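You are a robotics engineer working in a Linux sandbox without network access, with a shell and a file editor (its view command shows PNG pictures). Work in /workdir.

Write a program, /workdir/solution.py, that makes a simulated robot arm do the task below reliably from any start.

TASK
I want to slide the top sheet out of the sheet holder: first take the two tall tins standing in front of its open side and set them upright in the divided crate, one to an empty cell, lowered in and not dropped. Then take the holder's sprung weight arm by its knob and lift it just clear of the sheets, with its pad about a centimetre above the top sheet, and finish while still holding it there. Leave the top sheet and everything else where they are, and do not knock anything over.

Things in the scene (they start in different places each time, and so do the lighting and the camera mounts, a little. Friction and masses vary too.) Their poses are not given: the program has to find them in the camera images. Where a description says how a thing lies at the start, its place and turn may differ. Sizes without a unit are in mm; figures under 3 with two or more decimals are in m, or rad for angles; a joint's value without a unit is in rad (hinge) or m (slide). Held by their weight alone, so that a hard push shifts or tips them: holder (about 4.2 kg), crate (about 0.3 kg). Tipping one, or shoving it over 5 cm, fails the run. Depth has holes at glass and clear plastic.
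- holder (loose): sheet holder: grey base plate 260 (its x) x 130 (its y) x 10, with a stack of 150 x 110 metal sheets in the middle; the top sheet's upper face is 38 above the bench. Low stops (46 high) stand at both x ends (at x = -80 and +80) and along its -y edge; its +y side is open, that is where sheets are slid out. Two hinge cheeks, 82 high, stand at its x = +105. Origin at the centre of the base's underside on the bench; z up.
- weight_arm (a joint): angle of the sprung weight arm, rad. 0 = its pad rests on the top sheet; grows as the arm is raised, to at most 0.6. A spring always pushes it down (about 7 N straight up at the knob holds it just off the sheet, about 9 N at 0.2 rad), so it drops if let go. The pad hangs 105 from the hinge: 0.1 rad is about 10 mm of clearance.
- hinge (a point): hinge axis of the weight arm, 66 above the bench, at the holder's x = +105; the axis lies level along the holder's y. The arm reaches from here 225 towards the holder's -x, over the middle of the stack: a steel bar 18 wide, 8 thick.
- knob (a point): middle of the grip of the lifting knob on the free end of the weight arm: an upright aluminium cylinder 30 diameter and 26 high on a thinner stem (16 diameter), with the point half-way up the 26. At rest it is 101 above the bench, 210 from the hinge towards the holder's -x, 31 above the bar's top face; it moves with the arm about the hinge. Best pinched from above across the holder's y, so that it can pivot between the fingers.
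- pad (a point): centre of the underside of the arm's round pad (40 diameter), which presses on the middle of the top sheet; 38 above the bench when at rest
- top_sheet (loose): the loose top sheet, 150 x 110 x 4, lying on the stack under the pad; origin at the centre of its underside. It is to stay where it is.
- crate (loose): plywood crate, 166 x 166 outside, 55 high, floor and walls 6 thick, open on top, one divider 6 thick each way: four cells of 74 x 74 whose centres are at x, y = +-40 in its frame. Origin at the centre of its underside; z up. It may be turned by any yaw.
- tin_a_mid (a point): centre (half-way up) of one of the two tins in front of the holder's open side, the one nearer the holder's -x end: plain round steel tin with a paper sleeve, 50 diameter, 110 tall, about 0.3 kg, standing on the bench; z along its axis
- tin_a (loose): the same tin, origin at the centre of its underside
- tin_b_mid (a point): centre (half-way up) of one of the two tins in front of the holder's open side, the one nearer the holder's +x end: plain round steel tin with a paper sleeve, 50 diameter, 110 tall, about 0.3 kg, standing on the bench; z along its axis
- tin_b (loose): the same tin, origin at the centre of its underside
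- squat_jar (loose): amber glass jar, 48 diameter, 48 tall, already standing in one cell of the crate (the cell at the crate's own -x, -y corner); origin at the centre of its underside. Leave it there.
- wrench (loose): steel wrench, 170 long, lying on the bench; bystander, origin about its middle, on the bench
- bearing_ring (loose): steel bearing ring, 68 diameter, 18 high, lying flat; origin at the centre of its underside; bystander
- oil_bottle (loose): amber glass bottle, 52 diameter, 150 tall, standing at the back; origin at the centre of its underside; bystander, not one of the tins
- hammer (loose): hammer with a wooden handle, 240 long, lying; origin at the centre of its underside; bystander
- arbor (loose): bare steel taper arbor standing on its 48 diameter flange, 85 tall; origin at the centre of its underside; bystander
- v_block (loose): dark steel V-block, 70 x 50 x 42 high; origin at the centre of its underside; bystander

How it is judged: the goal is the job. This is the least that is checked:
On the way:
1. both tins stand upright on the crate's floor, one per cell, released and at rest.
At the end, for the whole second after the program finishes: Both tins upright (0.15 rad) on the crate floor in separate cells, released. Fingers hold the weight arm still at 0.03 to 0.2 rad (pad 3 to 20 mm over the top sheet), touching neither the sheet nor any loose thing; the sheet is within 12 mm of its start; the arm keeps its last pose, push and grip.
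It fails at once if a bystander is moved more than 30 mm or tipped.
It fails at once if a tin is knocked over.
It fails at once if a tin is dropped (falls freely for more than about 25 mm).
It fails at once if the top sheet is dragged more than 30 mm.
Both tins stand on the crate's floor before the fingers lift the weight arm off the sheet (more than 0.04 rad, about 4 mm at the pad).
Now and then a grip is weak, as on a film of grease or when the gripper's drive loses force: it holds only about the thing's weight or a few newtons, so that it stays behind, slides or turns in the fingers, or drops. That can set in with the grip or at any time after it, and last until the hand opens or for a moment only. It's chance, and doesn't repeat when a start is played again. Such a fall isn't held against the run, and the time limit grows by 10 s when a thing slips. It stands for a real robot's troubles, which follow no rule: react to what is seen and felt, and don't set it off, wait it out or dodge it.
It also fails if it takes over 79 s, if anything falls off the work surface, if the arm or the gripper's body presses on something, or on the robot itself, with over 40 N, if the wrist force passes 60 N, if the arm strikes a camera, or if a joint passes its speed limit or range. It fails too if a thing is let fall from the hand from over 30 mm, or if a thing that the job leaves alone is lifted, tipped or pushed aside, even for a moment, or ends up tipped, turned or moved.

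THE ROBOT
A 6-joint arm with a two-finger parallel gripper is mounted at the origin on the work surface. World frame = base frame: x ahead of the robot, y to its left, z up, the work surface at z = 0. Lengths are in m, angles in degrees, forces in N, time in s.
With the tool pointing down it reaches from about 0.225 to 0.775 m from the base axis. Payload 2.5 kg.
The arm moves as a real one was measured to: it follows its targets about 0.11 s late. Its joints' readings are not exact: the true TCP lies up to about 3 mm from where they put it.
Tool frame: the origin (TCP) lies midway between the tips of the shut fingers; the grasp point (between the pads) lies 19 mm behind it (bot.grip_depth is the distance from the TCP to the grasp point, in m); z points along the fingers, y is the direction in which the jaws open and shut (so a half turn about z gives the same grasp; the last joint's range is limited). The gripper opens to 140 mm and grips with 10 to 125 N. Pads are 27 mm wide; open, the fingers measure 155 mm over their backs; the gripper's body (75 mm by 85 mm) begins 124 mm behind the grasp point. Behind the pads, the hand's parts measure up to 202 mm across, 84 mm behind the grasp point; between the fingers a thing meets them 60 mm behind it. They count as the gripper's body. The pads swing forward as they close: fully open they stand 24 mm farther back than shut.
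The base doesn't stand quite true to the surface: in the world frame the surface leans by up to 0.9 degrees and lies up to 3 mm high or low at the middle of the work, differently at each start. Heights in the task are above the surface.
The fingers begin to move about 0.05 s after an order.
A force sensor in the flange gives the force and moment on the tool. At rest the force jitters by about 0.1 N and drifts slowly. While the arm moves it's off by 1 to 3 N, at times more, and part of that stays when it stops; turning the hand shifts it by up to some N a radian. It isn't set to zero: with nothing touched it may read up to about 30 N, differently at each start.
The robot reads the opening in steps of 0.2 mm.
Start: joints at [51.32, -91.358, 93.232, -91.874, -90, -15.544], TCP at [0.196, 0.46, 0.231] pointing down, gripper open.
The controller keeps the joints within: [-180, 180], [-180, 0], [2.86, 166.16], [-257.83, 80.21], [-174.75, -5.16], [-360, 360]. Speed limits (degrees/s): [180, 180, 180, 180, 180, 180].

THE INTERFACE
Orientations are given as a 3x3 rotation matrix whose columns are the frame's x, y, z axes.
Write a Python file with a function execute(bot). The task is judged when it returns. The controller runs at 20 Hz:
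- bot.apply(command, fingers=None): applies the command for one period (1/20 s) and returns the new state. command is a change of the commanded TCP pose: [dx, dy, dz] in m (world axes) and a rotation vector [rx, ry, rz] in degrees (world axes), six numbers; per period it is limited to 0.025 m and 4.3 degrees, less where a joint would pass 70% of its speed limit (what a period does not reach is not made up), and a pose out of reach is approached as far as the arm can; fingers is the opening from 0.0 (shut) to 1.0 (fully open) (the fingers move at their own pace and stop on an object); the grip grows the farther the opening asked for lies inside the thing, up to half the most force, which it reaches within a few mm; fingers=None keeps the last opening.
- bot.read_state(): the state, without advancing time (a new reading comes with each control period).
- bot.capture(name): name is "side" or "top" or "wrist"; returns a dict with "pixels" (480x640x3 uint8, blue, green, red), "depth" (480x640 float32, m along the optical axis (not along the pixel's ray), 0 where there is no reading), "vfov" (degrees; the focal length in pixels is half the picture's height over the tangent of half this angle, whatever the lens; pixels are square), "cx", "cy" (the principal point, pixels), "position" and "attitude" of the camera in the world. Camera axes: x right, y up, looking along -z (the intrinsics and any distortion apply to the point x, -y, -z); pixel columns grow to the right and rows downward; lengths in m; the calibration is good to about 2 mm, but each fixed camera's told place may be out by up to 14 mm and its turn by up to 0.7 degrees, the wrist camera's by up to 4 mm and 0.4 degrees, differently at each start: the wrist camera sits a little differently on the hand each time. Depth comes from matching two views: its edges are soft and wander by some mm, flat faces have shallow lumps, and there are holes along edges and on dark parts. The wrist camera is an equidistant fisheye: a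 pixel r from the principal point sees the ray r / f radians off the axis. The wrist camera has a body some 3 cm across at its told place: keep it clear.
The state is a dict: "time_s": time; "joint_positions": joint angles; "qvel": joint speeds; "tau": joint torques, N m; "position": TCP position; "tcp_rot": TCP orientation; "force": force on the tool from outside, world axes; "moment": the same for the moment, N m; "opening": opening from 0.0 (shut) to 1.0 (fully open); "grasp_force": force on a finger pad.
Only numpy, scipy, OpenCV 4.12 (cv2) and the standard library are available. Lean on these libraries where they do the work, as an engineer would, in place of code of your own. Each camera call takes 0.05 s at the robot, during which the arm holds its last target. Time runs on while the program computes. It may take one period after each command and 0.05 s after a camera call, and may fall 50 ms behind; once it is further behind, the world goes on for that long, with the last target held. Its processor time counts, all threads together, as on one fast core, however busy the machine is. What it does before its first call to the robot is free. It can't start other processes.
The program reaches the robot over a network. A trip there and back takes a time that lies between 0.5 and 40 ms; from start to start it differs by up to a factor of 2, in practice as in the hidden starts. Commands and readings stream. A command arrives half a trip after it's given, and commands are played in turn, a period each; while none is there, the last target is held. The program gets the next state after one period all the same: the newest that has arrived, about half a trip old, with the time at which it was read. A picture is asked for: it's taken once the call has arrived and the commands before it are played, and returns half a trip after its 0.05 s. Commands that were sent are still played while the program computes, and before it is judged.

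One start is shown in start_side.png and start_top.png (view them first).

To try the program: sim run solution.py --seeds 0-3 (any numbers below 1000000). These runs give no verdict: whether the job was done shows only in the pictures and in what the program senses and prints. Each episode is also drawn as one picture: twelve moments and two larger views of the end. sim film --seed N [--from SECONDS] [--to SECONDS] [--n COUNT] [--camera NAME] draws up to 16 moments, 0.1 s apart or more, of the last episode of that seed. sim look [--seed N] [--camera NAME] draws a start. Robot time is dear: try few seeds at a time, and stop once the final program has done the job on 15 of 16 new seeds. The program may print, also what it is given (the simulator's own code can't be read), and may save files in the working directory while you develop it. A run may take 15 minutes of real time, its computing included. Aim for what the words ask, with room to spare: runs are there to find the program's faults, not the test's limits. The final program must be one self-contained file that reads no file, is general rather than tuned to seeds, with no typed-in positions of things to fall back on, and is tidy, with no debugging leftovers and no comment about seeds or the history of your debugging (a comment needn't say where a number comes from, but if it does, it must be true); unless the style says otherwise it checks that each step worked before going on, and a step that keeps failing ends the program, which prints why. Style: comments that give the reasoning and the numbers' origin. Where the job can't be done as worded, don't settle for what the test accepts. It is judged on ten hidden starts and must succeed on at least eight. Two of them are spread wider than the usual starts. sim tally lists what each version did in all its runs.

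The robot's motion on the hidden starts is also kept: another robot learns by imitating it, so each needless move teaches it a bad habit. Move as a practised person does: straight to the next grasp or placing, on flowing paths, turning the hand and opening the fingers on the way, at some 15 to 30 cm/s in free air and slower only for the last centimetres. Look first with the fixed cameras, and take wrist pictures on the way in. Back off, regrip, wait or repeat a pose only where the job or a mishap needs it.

View /workdir/start_side.png

View /workdir/start_top.png

```bash
cd /workdir; ls -la; sim --help; sim run --help; sim look --help; sim film --help; nproc; python3 -c "import matplotlib; print(1)"
```

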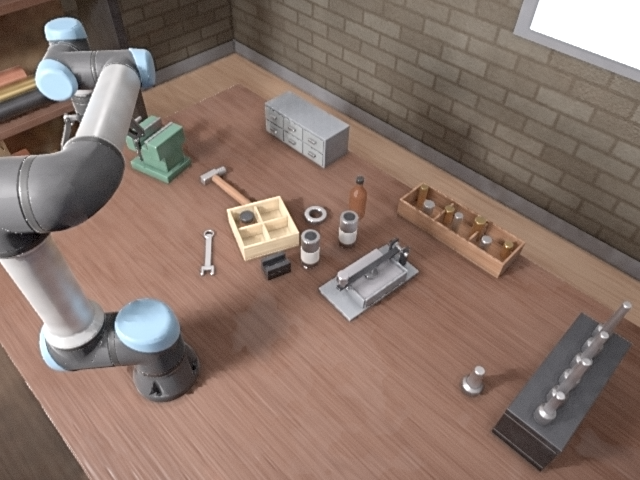

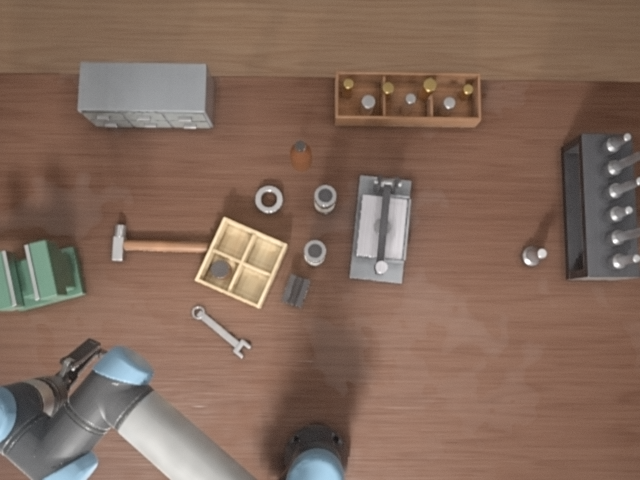

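```text
total 820
drwxr-xr-x  3 agent agent   4096 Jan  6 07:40 .
drwxr-xr-x 23 root  root    4096 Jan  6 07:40 ..
drwxr-xr-x  2 agent agent   4096 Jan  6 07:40 pics
-rw-r--r--  1 agent agent 442642 Jan  1  1970 start_side.png
-rw-r--r--  1 agent agent 377056 Jan  1  1970 start_top.png
usage: sim [-h] {run,look,film,tally} ...

positional arguments:
  {run,look,film,tally}

options:
  -h, --help            show this help message and exit
usage: sim run [-h] [--seeds SEEDS] [--film] program

positional arguments:
  program

options:
  -h, --help     show this help message and exit
  --seeds SEEDS
  --film
usage: sim look [-h] [--seed SEED] [--camera CAMERA]

options:
  -h, --help       show this help message and exit
  --seed SEED
  --camera CAMERA
usage: sim film [-h] [--seed SEED] [--from START] [--to STOP] [--n N]
                [--camera CAMERA]

options:
  -h, --help       show this help message and exit
  --seed SEED
  --from START
  --to STOP
  --n N
  --camera CAMERA
4
Traceback (most recent call last):
  File "<string>", line 1, in <module>
    import matplotlib; print(1)
    ^^^^^^^^^^^^^^^^^
ModuleNotFoundError: No module named 'matplotlib'
```

```bash
cd /workdir; mkdir -p data; for s in 1 2 3 4 5 6; do sim look --seed $s --camera top; done; sim look --seed 1 --camera wrist; ls pics; python3 -c "import cv2,scipy,numpy,sys;print(cv2.__version__,scipy.__version__,numpy.__version__,sys.version)"
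cat > grab.py <<'E'
import numpy as np, pickle, time, os
def execute(bot):
    d={n:bot.capture(n) for n in ('top','side','wrist')}
    d['state']=bot.read_state()
    k=len(os.listdir('/workdir/data'))
    pickle.dump(d,open('/workdir/data/s%d_%d.pkl'%(k,os.getpid()),'wb'))
    print(k,os.getpid(),d['state'],bot.grip_depth)
    for n in ('top','side','wrist'): print(n,{a:b for a,b in d[n].items() if a not in('pixels','depth')})
E
sim run grab.py --seeds 0-1
```

```text
picture: /workdir/pics/look_1.png
picture: /workdir/pics/look_2.png
picture: /workdir/pics/look_3.png
picture: /workdir/pics/look_4.png
picture: /workdir/pics/look_5.png
picture: /workdir/pics/look_6.png
picture: /workdir/pics/look_7.png
look_1.png
look_2.png
look_3.png
look_4.png
look_5.png
look_6.png
look_7.png
4.12.0 1.16.1 2.3.5 3.13.15 (main, Aug  5 2026, 12:25:43) [GCC 15.3.0]
seed 0: ran (1.47 s)
  peaks (forces smoothed over 0.04 s; joint_speed as a share of its limit): {'wrist_N': 0.02, 'joint_speed': 0.0}
  printed:
    1 1209 {'time_s': 0.1667, 'joint_positions': array([ 51.32005889, -91.35743288,  93.23237997, -91.87378245,
           -90.00021046, -15.5441158 ]), 'qvel': array([-0.00196659,  0.00526459,  0.03761638,  0.04994406, -0.04223835,
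            0.02711555]), 'tau': array([-1.40037823e-02, -2.27874507e+01, -2.37084674e+01, -2.60203065e+00,
           -1.54603529e-02, -4.19431497e-02]), 'position': array([0.19645119, 0.45979566, 0.23118718]), 'tcp_rot': array([[ 3.92912176e-01,  9.19576001e-01, -9.83613987e-06],
           [ 9.19576001e-01, -3.92912176e-01, -1.81637380e-05],
           [-2.05676767e-05, -1.90832434e-06, -1.00000000e+00]]), 'force': array([  5.27018892,   9.3075191 , -15.44719306]), 'moment': array([ 0.22442632, -0.28538774, -0.10070668]), 'grasp_force': 0.0, 'opening': 0.9995571428571428} 0.0188
    top {'vfov': 44.43540468021707, 'cx': 322.47650510639403, 'cy': 239.70809465371693, 'position': array([ 0.35201325, -0.01162502,  1.46130226]), 'attitude': array([[ 0.00535019,  0.99335745, -0.11494504],
           [-0.99994689,  0.00430195, -0.00936564],
           [-0.00880894,  0.11498904,  0.9933277 ]])}
    side {'vfov': 50.929846874830645, 'cx': 313.4442268017859, 'cy': 236.70358131489573, 'position': array([-0.18294556, -0.65469555,  1.11947881]), 'attitude': array([[ 0.67348444,  0.55629335, -0.48678169],
           [-0.73884892,  0.4862619 , -0.4665315 ],
           [-0.02282498,  0.67385983,  0.73850657]])}
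    wrist {'vfov': 65.70646984690485, 'cx': 319.6218935542943, 'cy': 238.36127029654932, 'position': array([0.21201026, 0.54009351, 0.45525116]), 'attitude': array([[ 0.91911142,  0.38292291,  0.09275903],
           [-0.3939955 ,  0.8924836 ,  0.21963736],
           [ 0.00131826, -0.23841784,  0.97116178]])}
seed 1: ran (1.46 s)
  peaks (forces smoothed over 0.04 s; joint_speed as a share of its limit): {'wrist_N': 0.03, 'joint_speed': 0.0}
  printed:
    0 1208 {'time_s': 0.1583, 'joint_positions': array([ 51.32005889, -91.35812043,  93.23169242, -91.87378245,
           -90.00021046, -15.5441158 ]), 'qvel': array([ 0.05503016,  0.00244944, -0.07384444,  0.0284315 , -0.05042166,
            0.04318336]), 'tau': array([ -0.28439008, -22.19816554, -23.70377686,  -2.6232352 ,
            -0.02936159,  -0.02410928]), 'position': array([0.19645336, 0.45979836, 0.23119886]), 'tcp_rot': array([[ 3.92912176e-01,  9.19576001e-01,  5.16312559e-06],
           [ 9.19576001e-01, -3.92912176e-01,  5.71844052e-07],
           [ 2.55450898e-06,  4.52320189e-06, -1.00000000e+00]]), 'force': array([ 1.27067244, -9.01037834, -4.14779514]), 'moment': array([-0.09850929,  0.04178723, -0.11621164]), 'grasp_force': 0.0, 'opening': 0.9995571428571428} 0.0188
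    top {'vfov': 44.43540468021707, 'cx': 322.47650510639403, 'cy': 239.70809465371693, 'position': array([0.35891776, 0.02544949, 1.43605011]), 'attitude': array([[ 0.01477055,  0.99412292, -0.10724479],
           [-0.9997548 ,  0.01645302,  0.01482026],
           [ 0.01649766,  0.10699959,  0.99412218]])}
    side {'vfov': 50.929846874830645, 'cx': 313.4442268017859, 'cy': 236.70358131489573, 'position': array([-0.15258416, -0.64780164,  1.12759277]), 'attitude': array([[ 0.69574511,  0.54524658, -0.46759481],
           [-0.71814862,  0.51517206, -0.46782509],
           [-0.01418825,  0.66128959,  0.74999652]])}
    wrist {'vfov': 65.70646984690485, 'cx': 319.6218935542943, 'cy': 238.36127029654932, 'position': array([0.21201101, 0.54009309, 0.45525226]), 'attitude': array([[ 0.91911128,  0.38292329,  0.09275892],
           [-0.39399584,  0.89248348,  0.21963725],
           [ 0.00131842, -0.2384177 ,  0.97116181]])}
2 run
```

```bash
cd /workdir; python3 -c "
import cv2,numpy as np
im=[cv2.imread('pics/look_%d.png'%i) for i in range(1,7)]
print(im[0].shape)
cv2.imwrite('m.png',np.vstack([np.hstack(im[:2]),np.hstack(im[2:4]),np.hstack(im[4:])]))"; ls data pics
```

View /workdir/m.png

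View /workdir/pics/look_7.png

```text
(480, 640, 3)
data:
s0_1208.pkl
s1_1209.pkl

pics:
look_1.png
look_2.png
look_3.png
look_4.png
look_5.png
look_6.png
look_7.png
```

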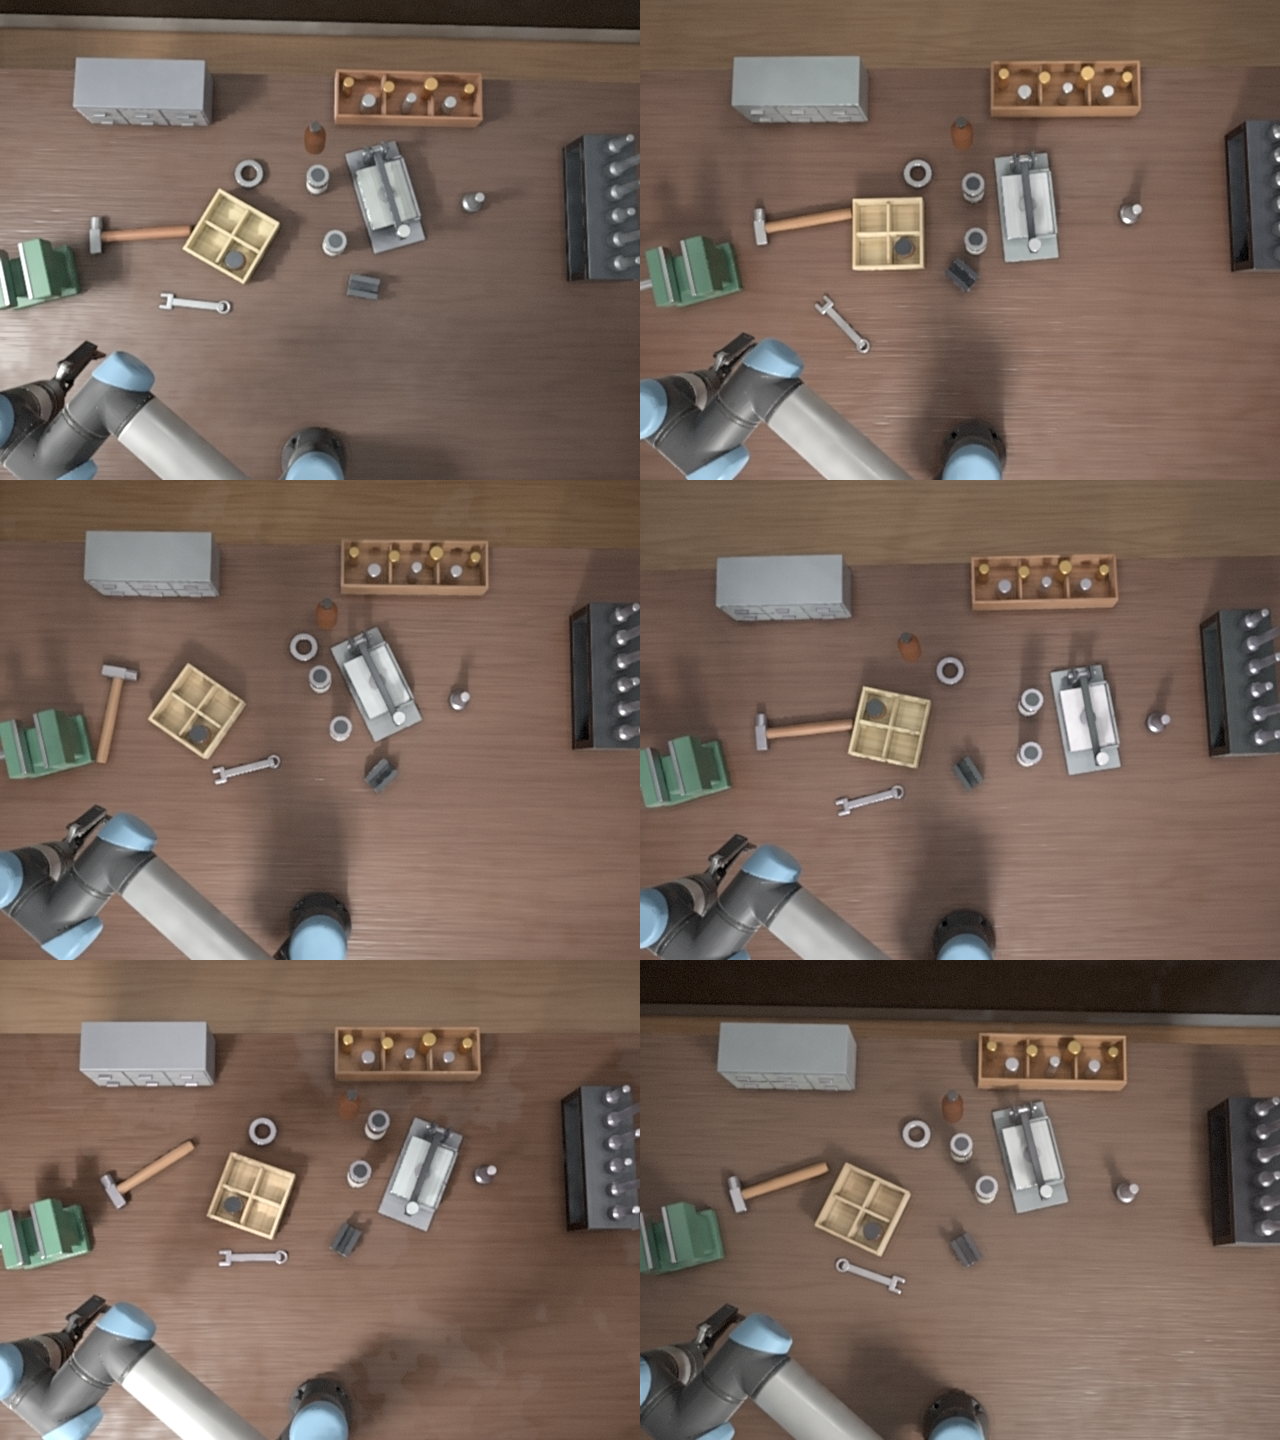

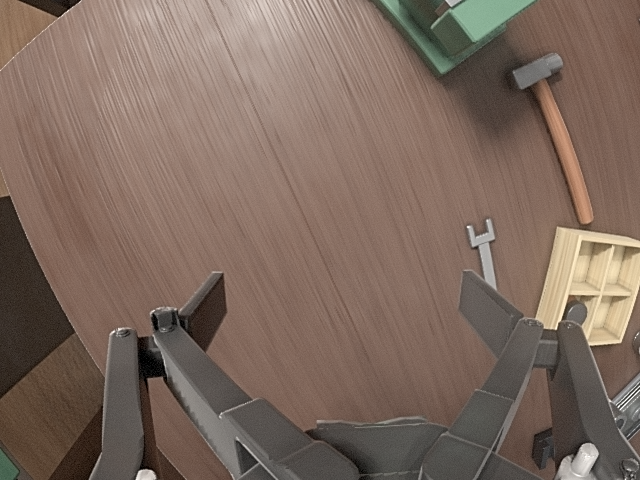

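```bash
cd /workdir; cat > viz.py <<'E'
import numpy as np,cv2,pickle,glob
def cloud(c,fish=False):
    h,w=c['depth'].shape; f=h/2/np.tan(np.radians(c['vfov'])/2)
    u,v=np.meshgrid(np.arange(w),np.arange(h)); x=(u-c['cx'])/f; y=(v-c['cy'])/f
    if fish:
        r=np.hypot(x,y)+1e-9; k=np.tan(r)/r; x=x*k;y=y*k
    d=c['depth']; P=np.stack([x*d,-y*d,-d],-1)@c['attitude'].T+c['position']
    return P,d>0
def col(z,ok,lo=-.02,hi=.16):
    im=cv2.applyColorMap(np.clip((z-lo)/(hi-lo)*255,0,255).astype(np.uint8),cv2.COLORMAP_TURBO); im[~ok]=0; return im
if __name__=='__main__':
    d=pickle.load(open('data/s1_1209.pkl','rb'))
    rows=[]
    for n,sl in (('top',np.s_[110:350,150:470]),('side',np.s_[130:370,160:480]),('wrist',np.s_[:,:])):
        P,ok=cloud(d[n],n=='wrist')
        rows.append(np.hstack([cv2.resize(a[sl],(800,600),interpolation=cv2.INTER_NEAREST) for a in (d[n]['pixels'],col(P[...,2],ok))]))
    cv2.imwrite('m.png',np.vstack(rows))
E
python3 viz.py
```

View /workdir/m.png

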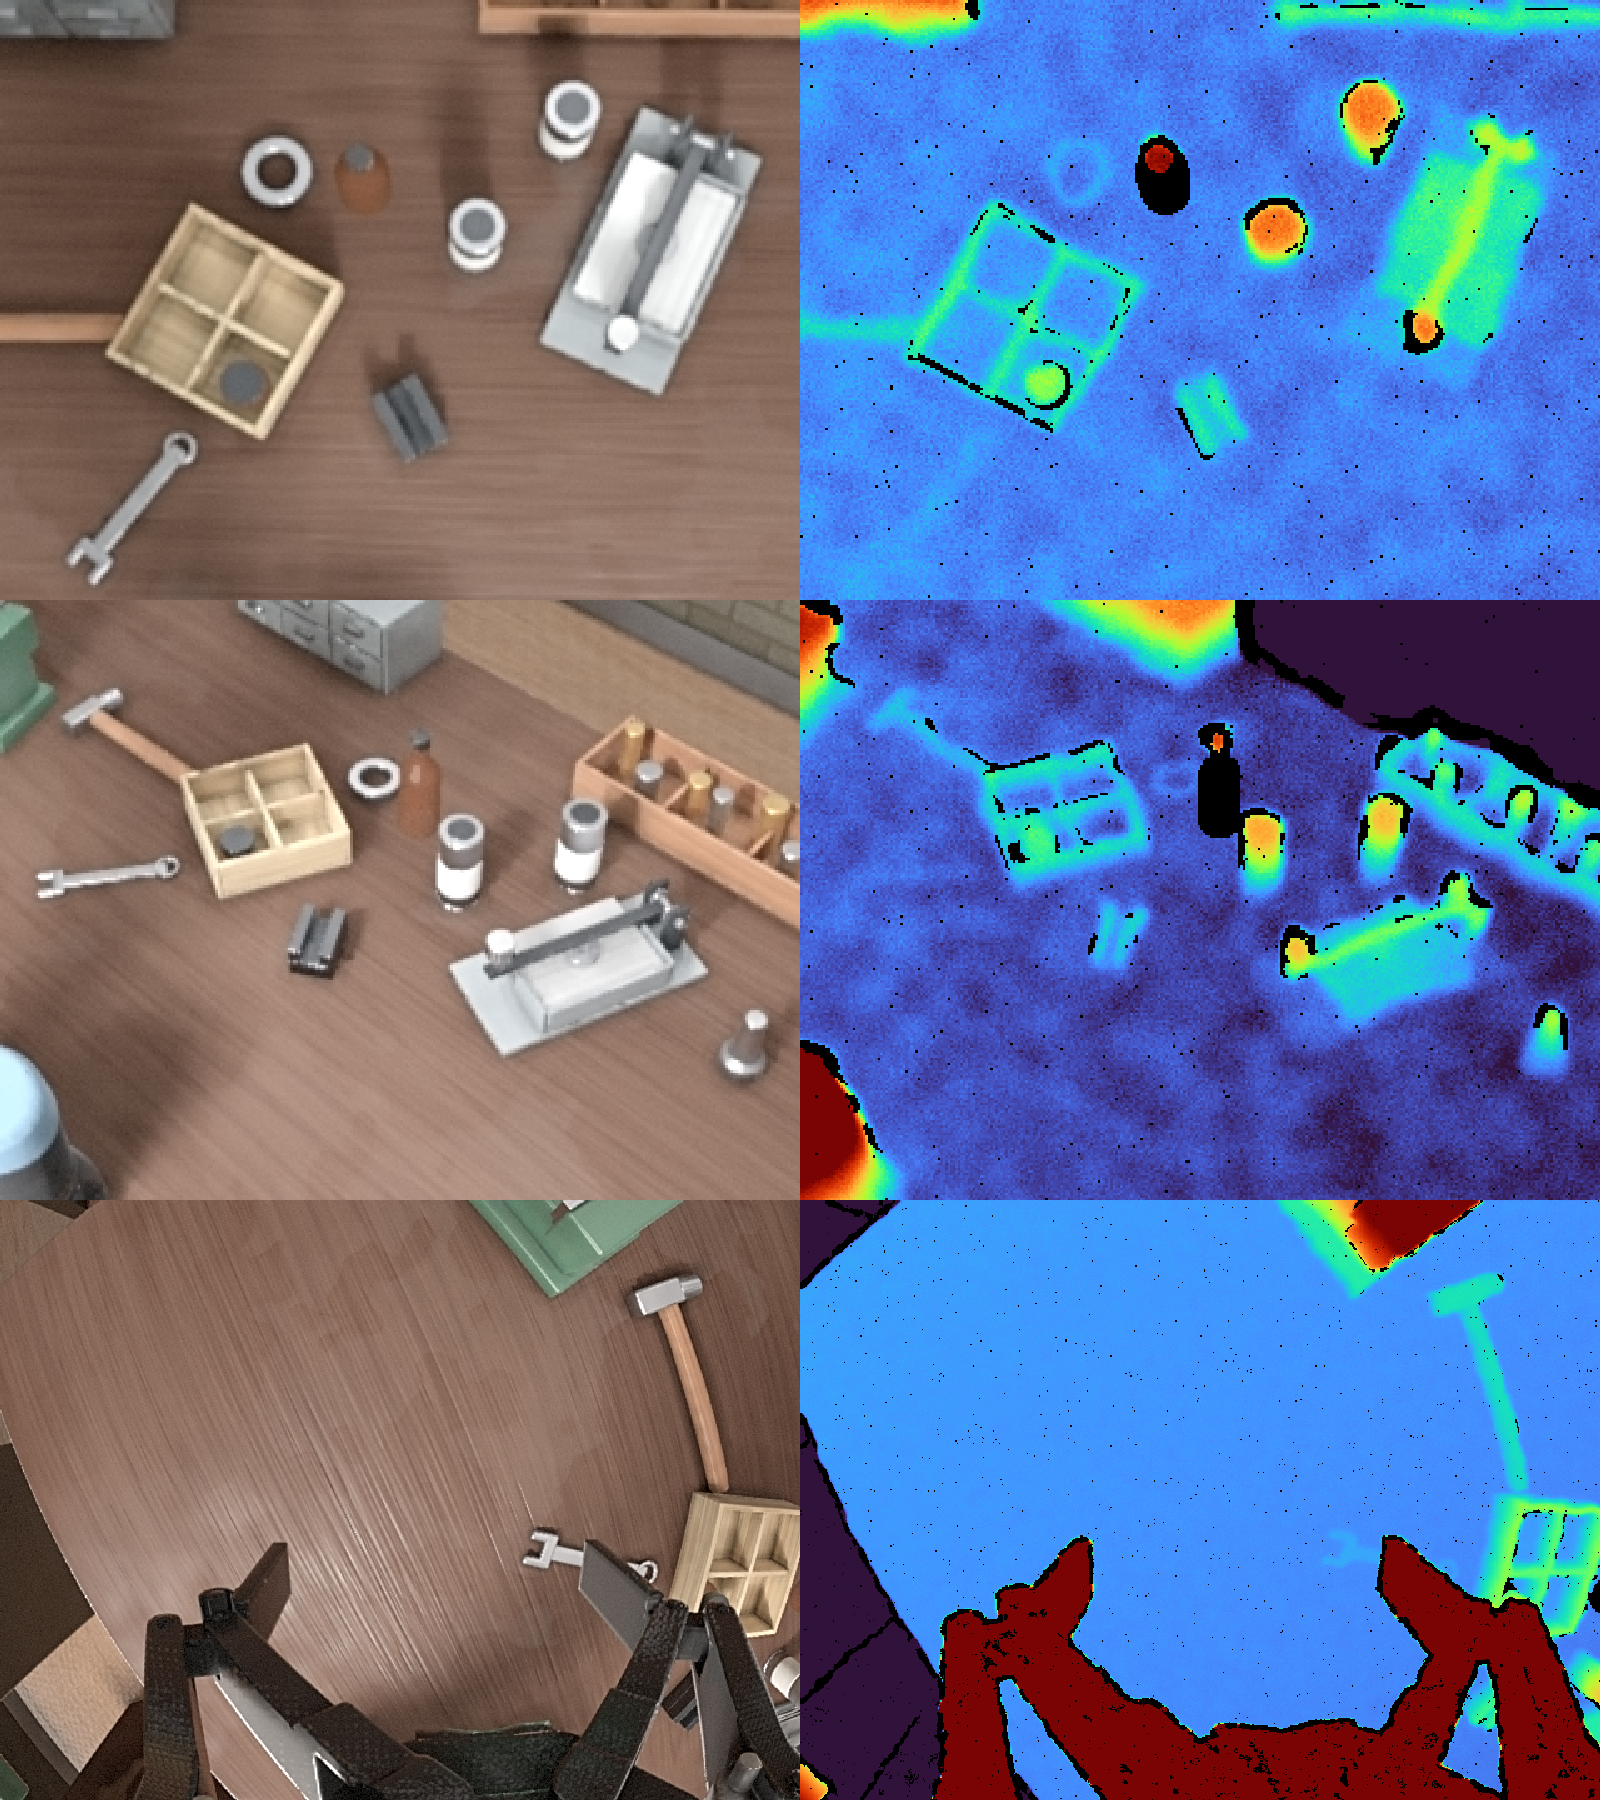

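```bash
cd /workdir; sim run grab.py --seeds 2-9 | grep -c ran; cat > f.py <<'E'
from viz import *
ims=[]
for fn in sorted(glob.glob('data/s*.pkl')):
    d=pickle.load(open(fn,'rb')); P,ok=cloud(d['wrist'],True); s=d['state']
    T=(P[ok]-s['position'])@s['tcp_rot']; T=T[T[:,2]<0.02]*1000
    out=[]
    for sg in (-1,1):
        q=T[(T[:,1]*sg>55)&(T[:,1]*sg<85)&(T[:,2]>-70)&(T[:,2]<-32)&(abs(T[:,0])<25)]
        face=q[abs(q[:,0])<7]
        out+=[np.median(face[:,1]),*np.percentile(q[:,0],[2,50,90])]
        q=T[(T[:,1]*sg>60)&(T[:,1]*sg<80)&(T[:,2]>-45)&(abs(T[:,0])<20)]
        out+=[np.percentile(q[:,2],95)]
    print(fn,np.round(out,1), round((out[0]+out[5])/2,1),round(out[5]-out[0],1))
    if len(ims)<2:
        im=np.zeros((600,1500,3),np.uint8)
        for a,b,c in T: 
            cc=(int(np.clip(128+a*6,0,255)),255,int(np.clip(128-a*6,0,255)))
            cv2.circle(im,(int(500+b*4),int(560+c*4)),0,cc)
            if b>0 and c>-100: cv2.circle(im,(int(1100+a*4),int(560+c*4)),0,cc)
            if b>0 and c>-65: cv2.circle(im,(int(1350+a*4),int(b*4)),0,cc)
        ims.append(im)
cv2.imwrite('m.png',np.vstack(ims))
E
python3 f.py
```

View /workdir/m.png

```text
8
data/s0_1208.pkl [-72.5 -15.4   3.   11.2 -19.1  67.4 -15.    2.7  11.7 -16.5] -2.5 139.9
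data/s1_1209.pkl [-68.6 -15.9   4.4  11.8  -9.2  70.2 -15.7   2.1  11.2 -23.8] 0.8 138.8
data/s2_1562.pkl [-69.5 -11.1   8.7  16.1 -14.1  71.5 -12.3   5.3  15.1 -19.2] 1.0 141.0
data/s3_1559.pkl [-69.7 -14.6   5.9  13.9 -20.1  70.1 -13.6   3.4  12.8 -20.7] 0.2 139.8
data/s4_1558.pkl [-69.9 -15.7   2.3  10.2 -12.9  70.5 -17.5   0.3   9.6 -20.7] 0.3 140.3
data/s5_1561.pkl [-69.9 -11.    6.7  14.1 -15.6  69.8 -15.1   4.3  14.4 -19.4] -0.1 139.7
data/s6_2114.pkl [-69.2 -14.9   4.3  12.7 -14.   70.9 -14.9   3.2  12.4 -23.4] 0.9 140.2
data/s7_2117.pkl [-71.3 -13.9   4.1  12.6 -10.6  69.5 -15.1   2.4  12.4 -21.8] -0.9 140.8
data/s8_2120.pkl [-71.5 -14.6   4.8  12.4 -19.8  68.9 -16.1   2.   11.7 -19.3] -1.3 140.4
data/s8_2122.pkl [-68.2 -13.    6.7  13.7 -14.3  71.5 -13.7   4.   13.5 -21.8] 1.7 139.8
```

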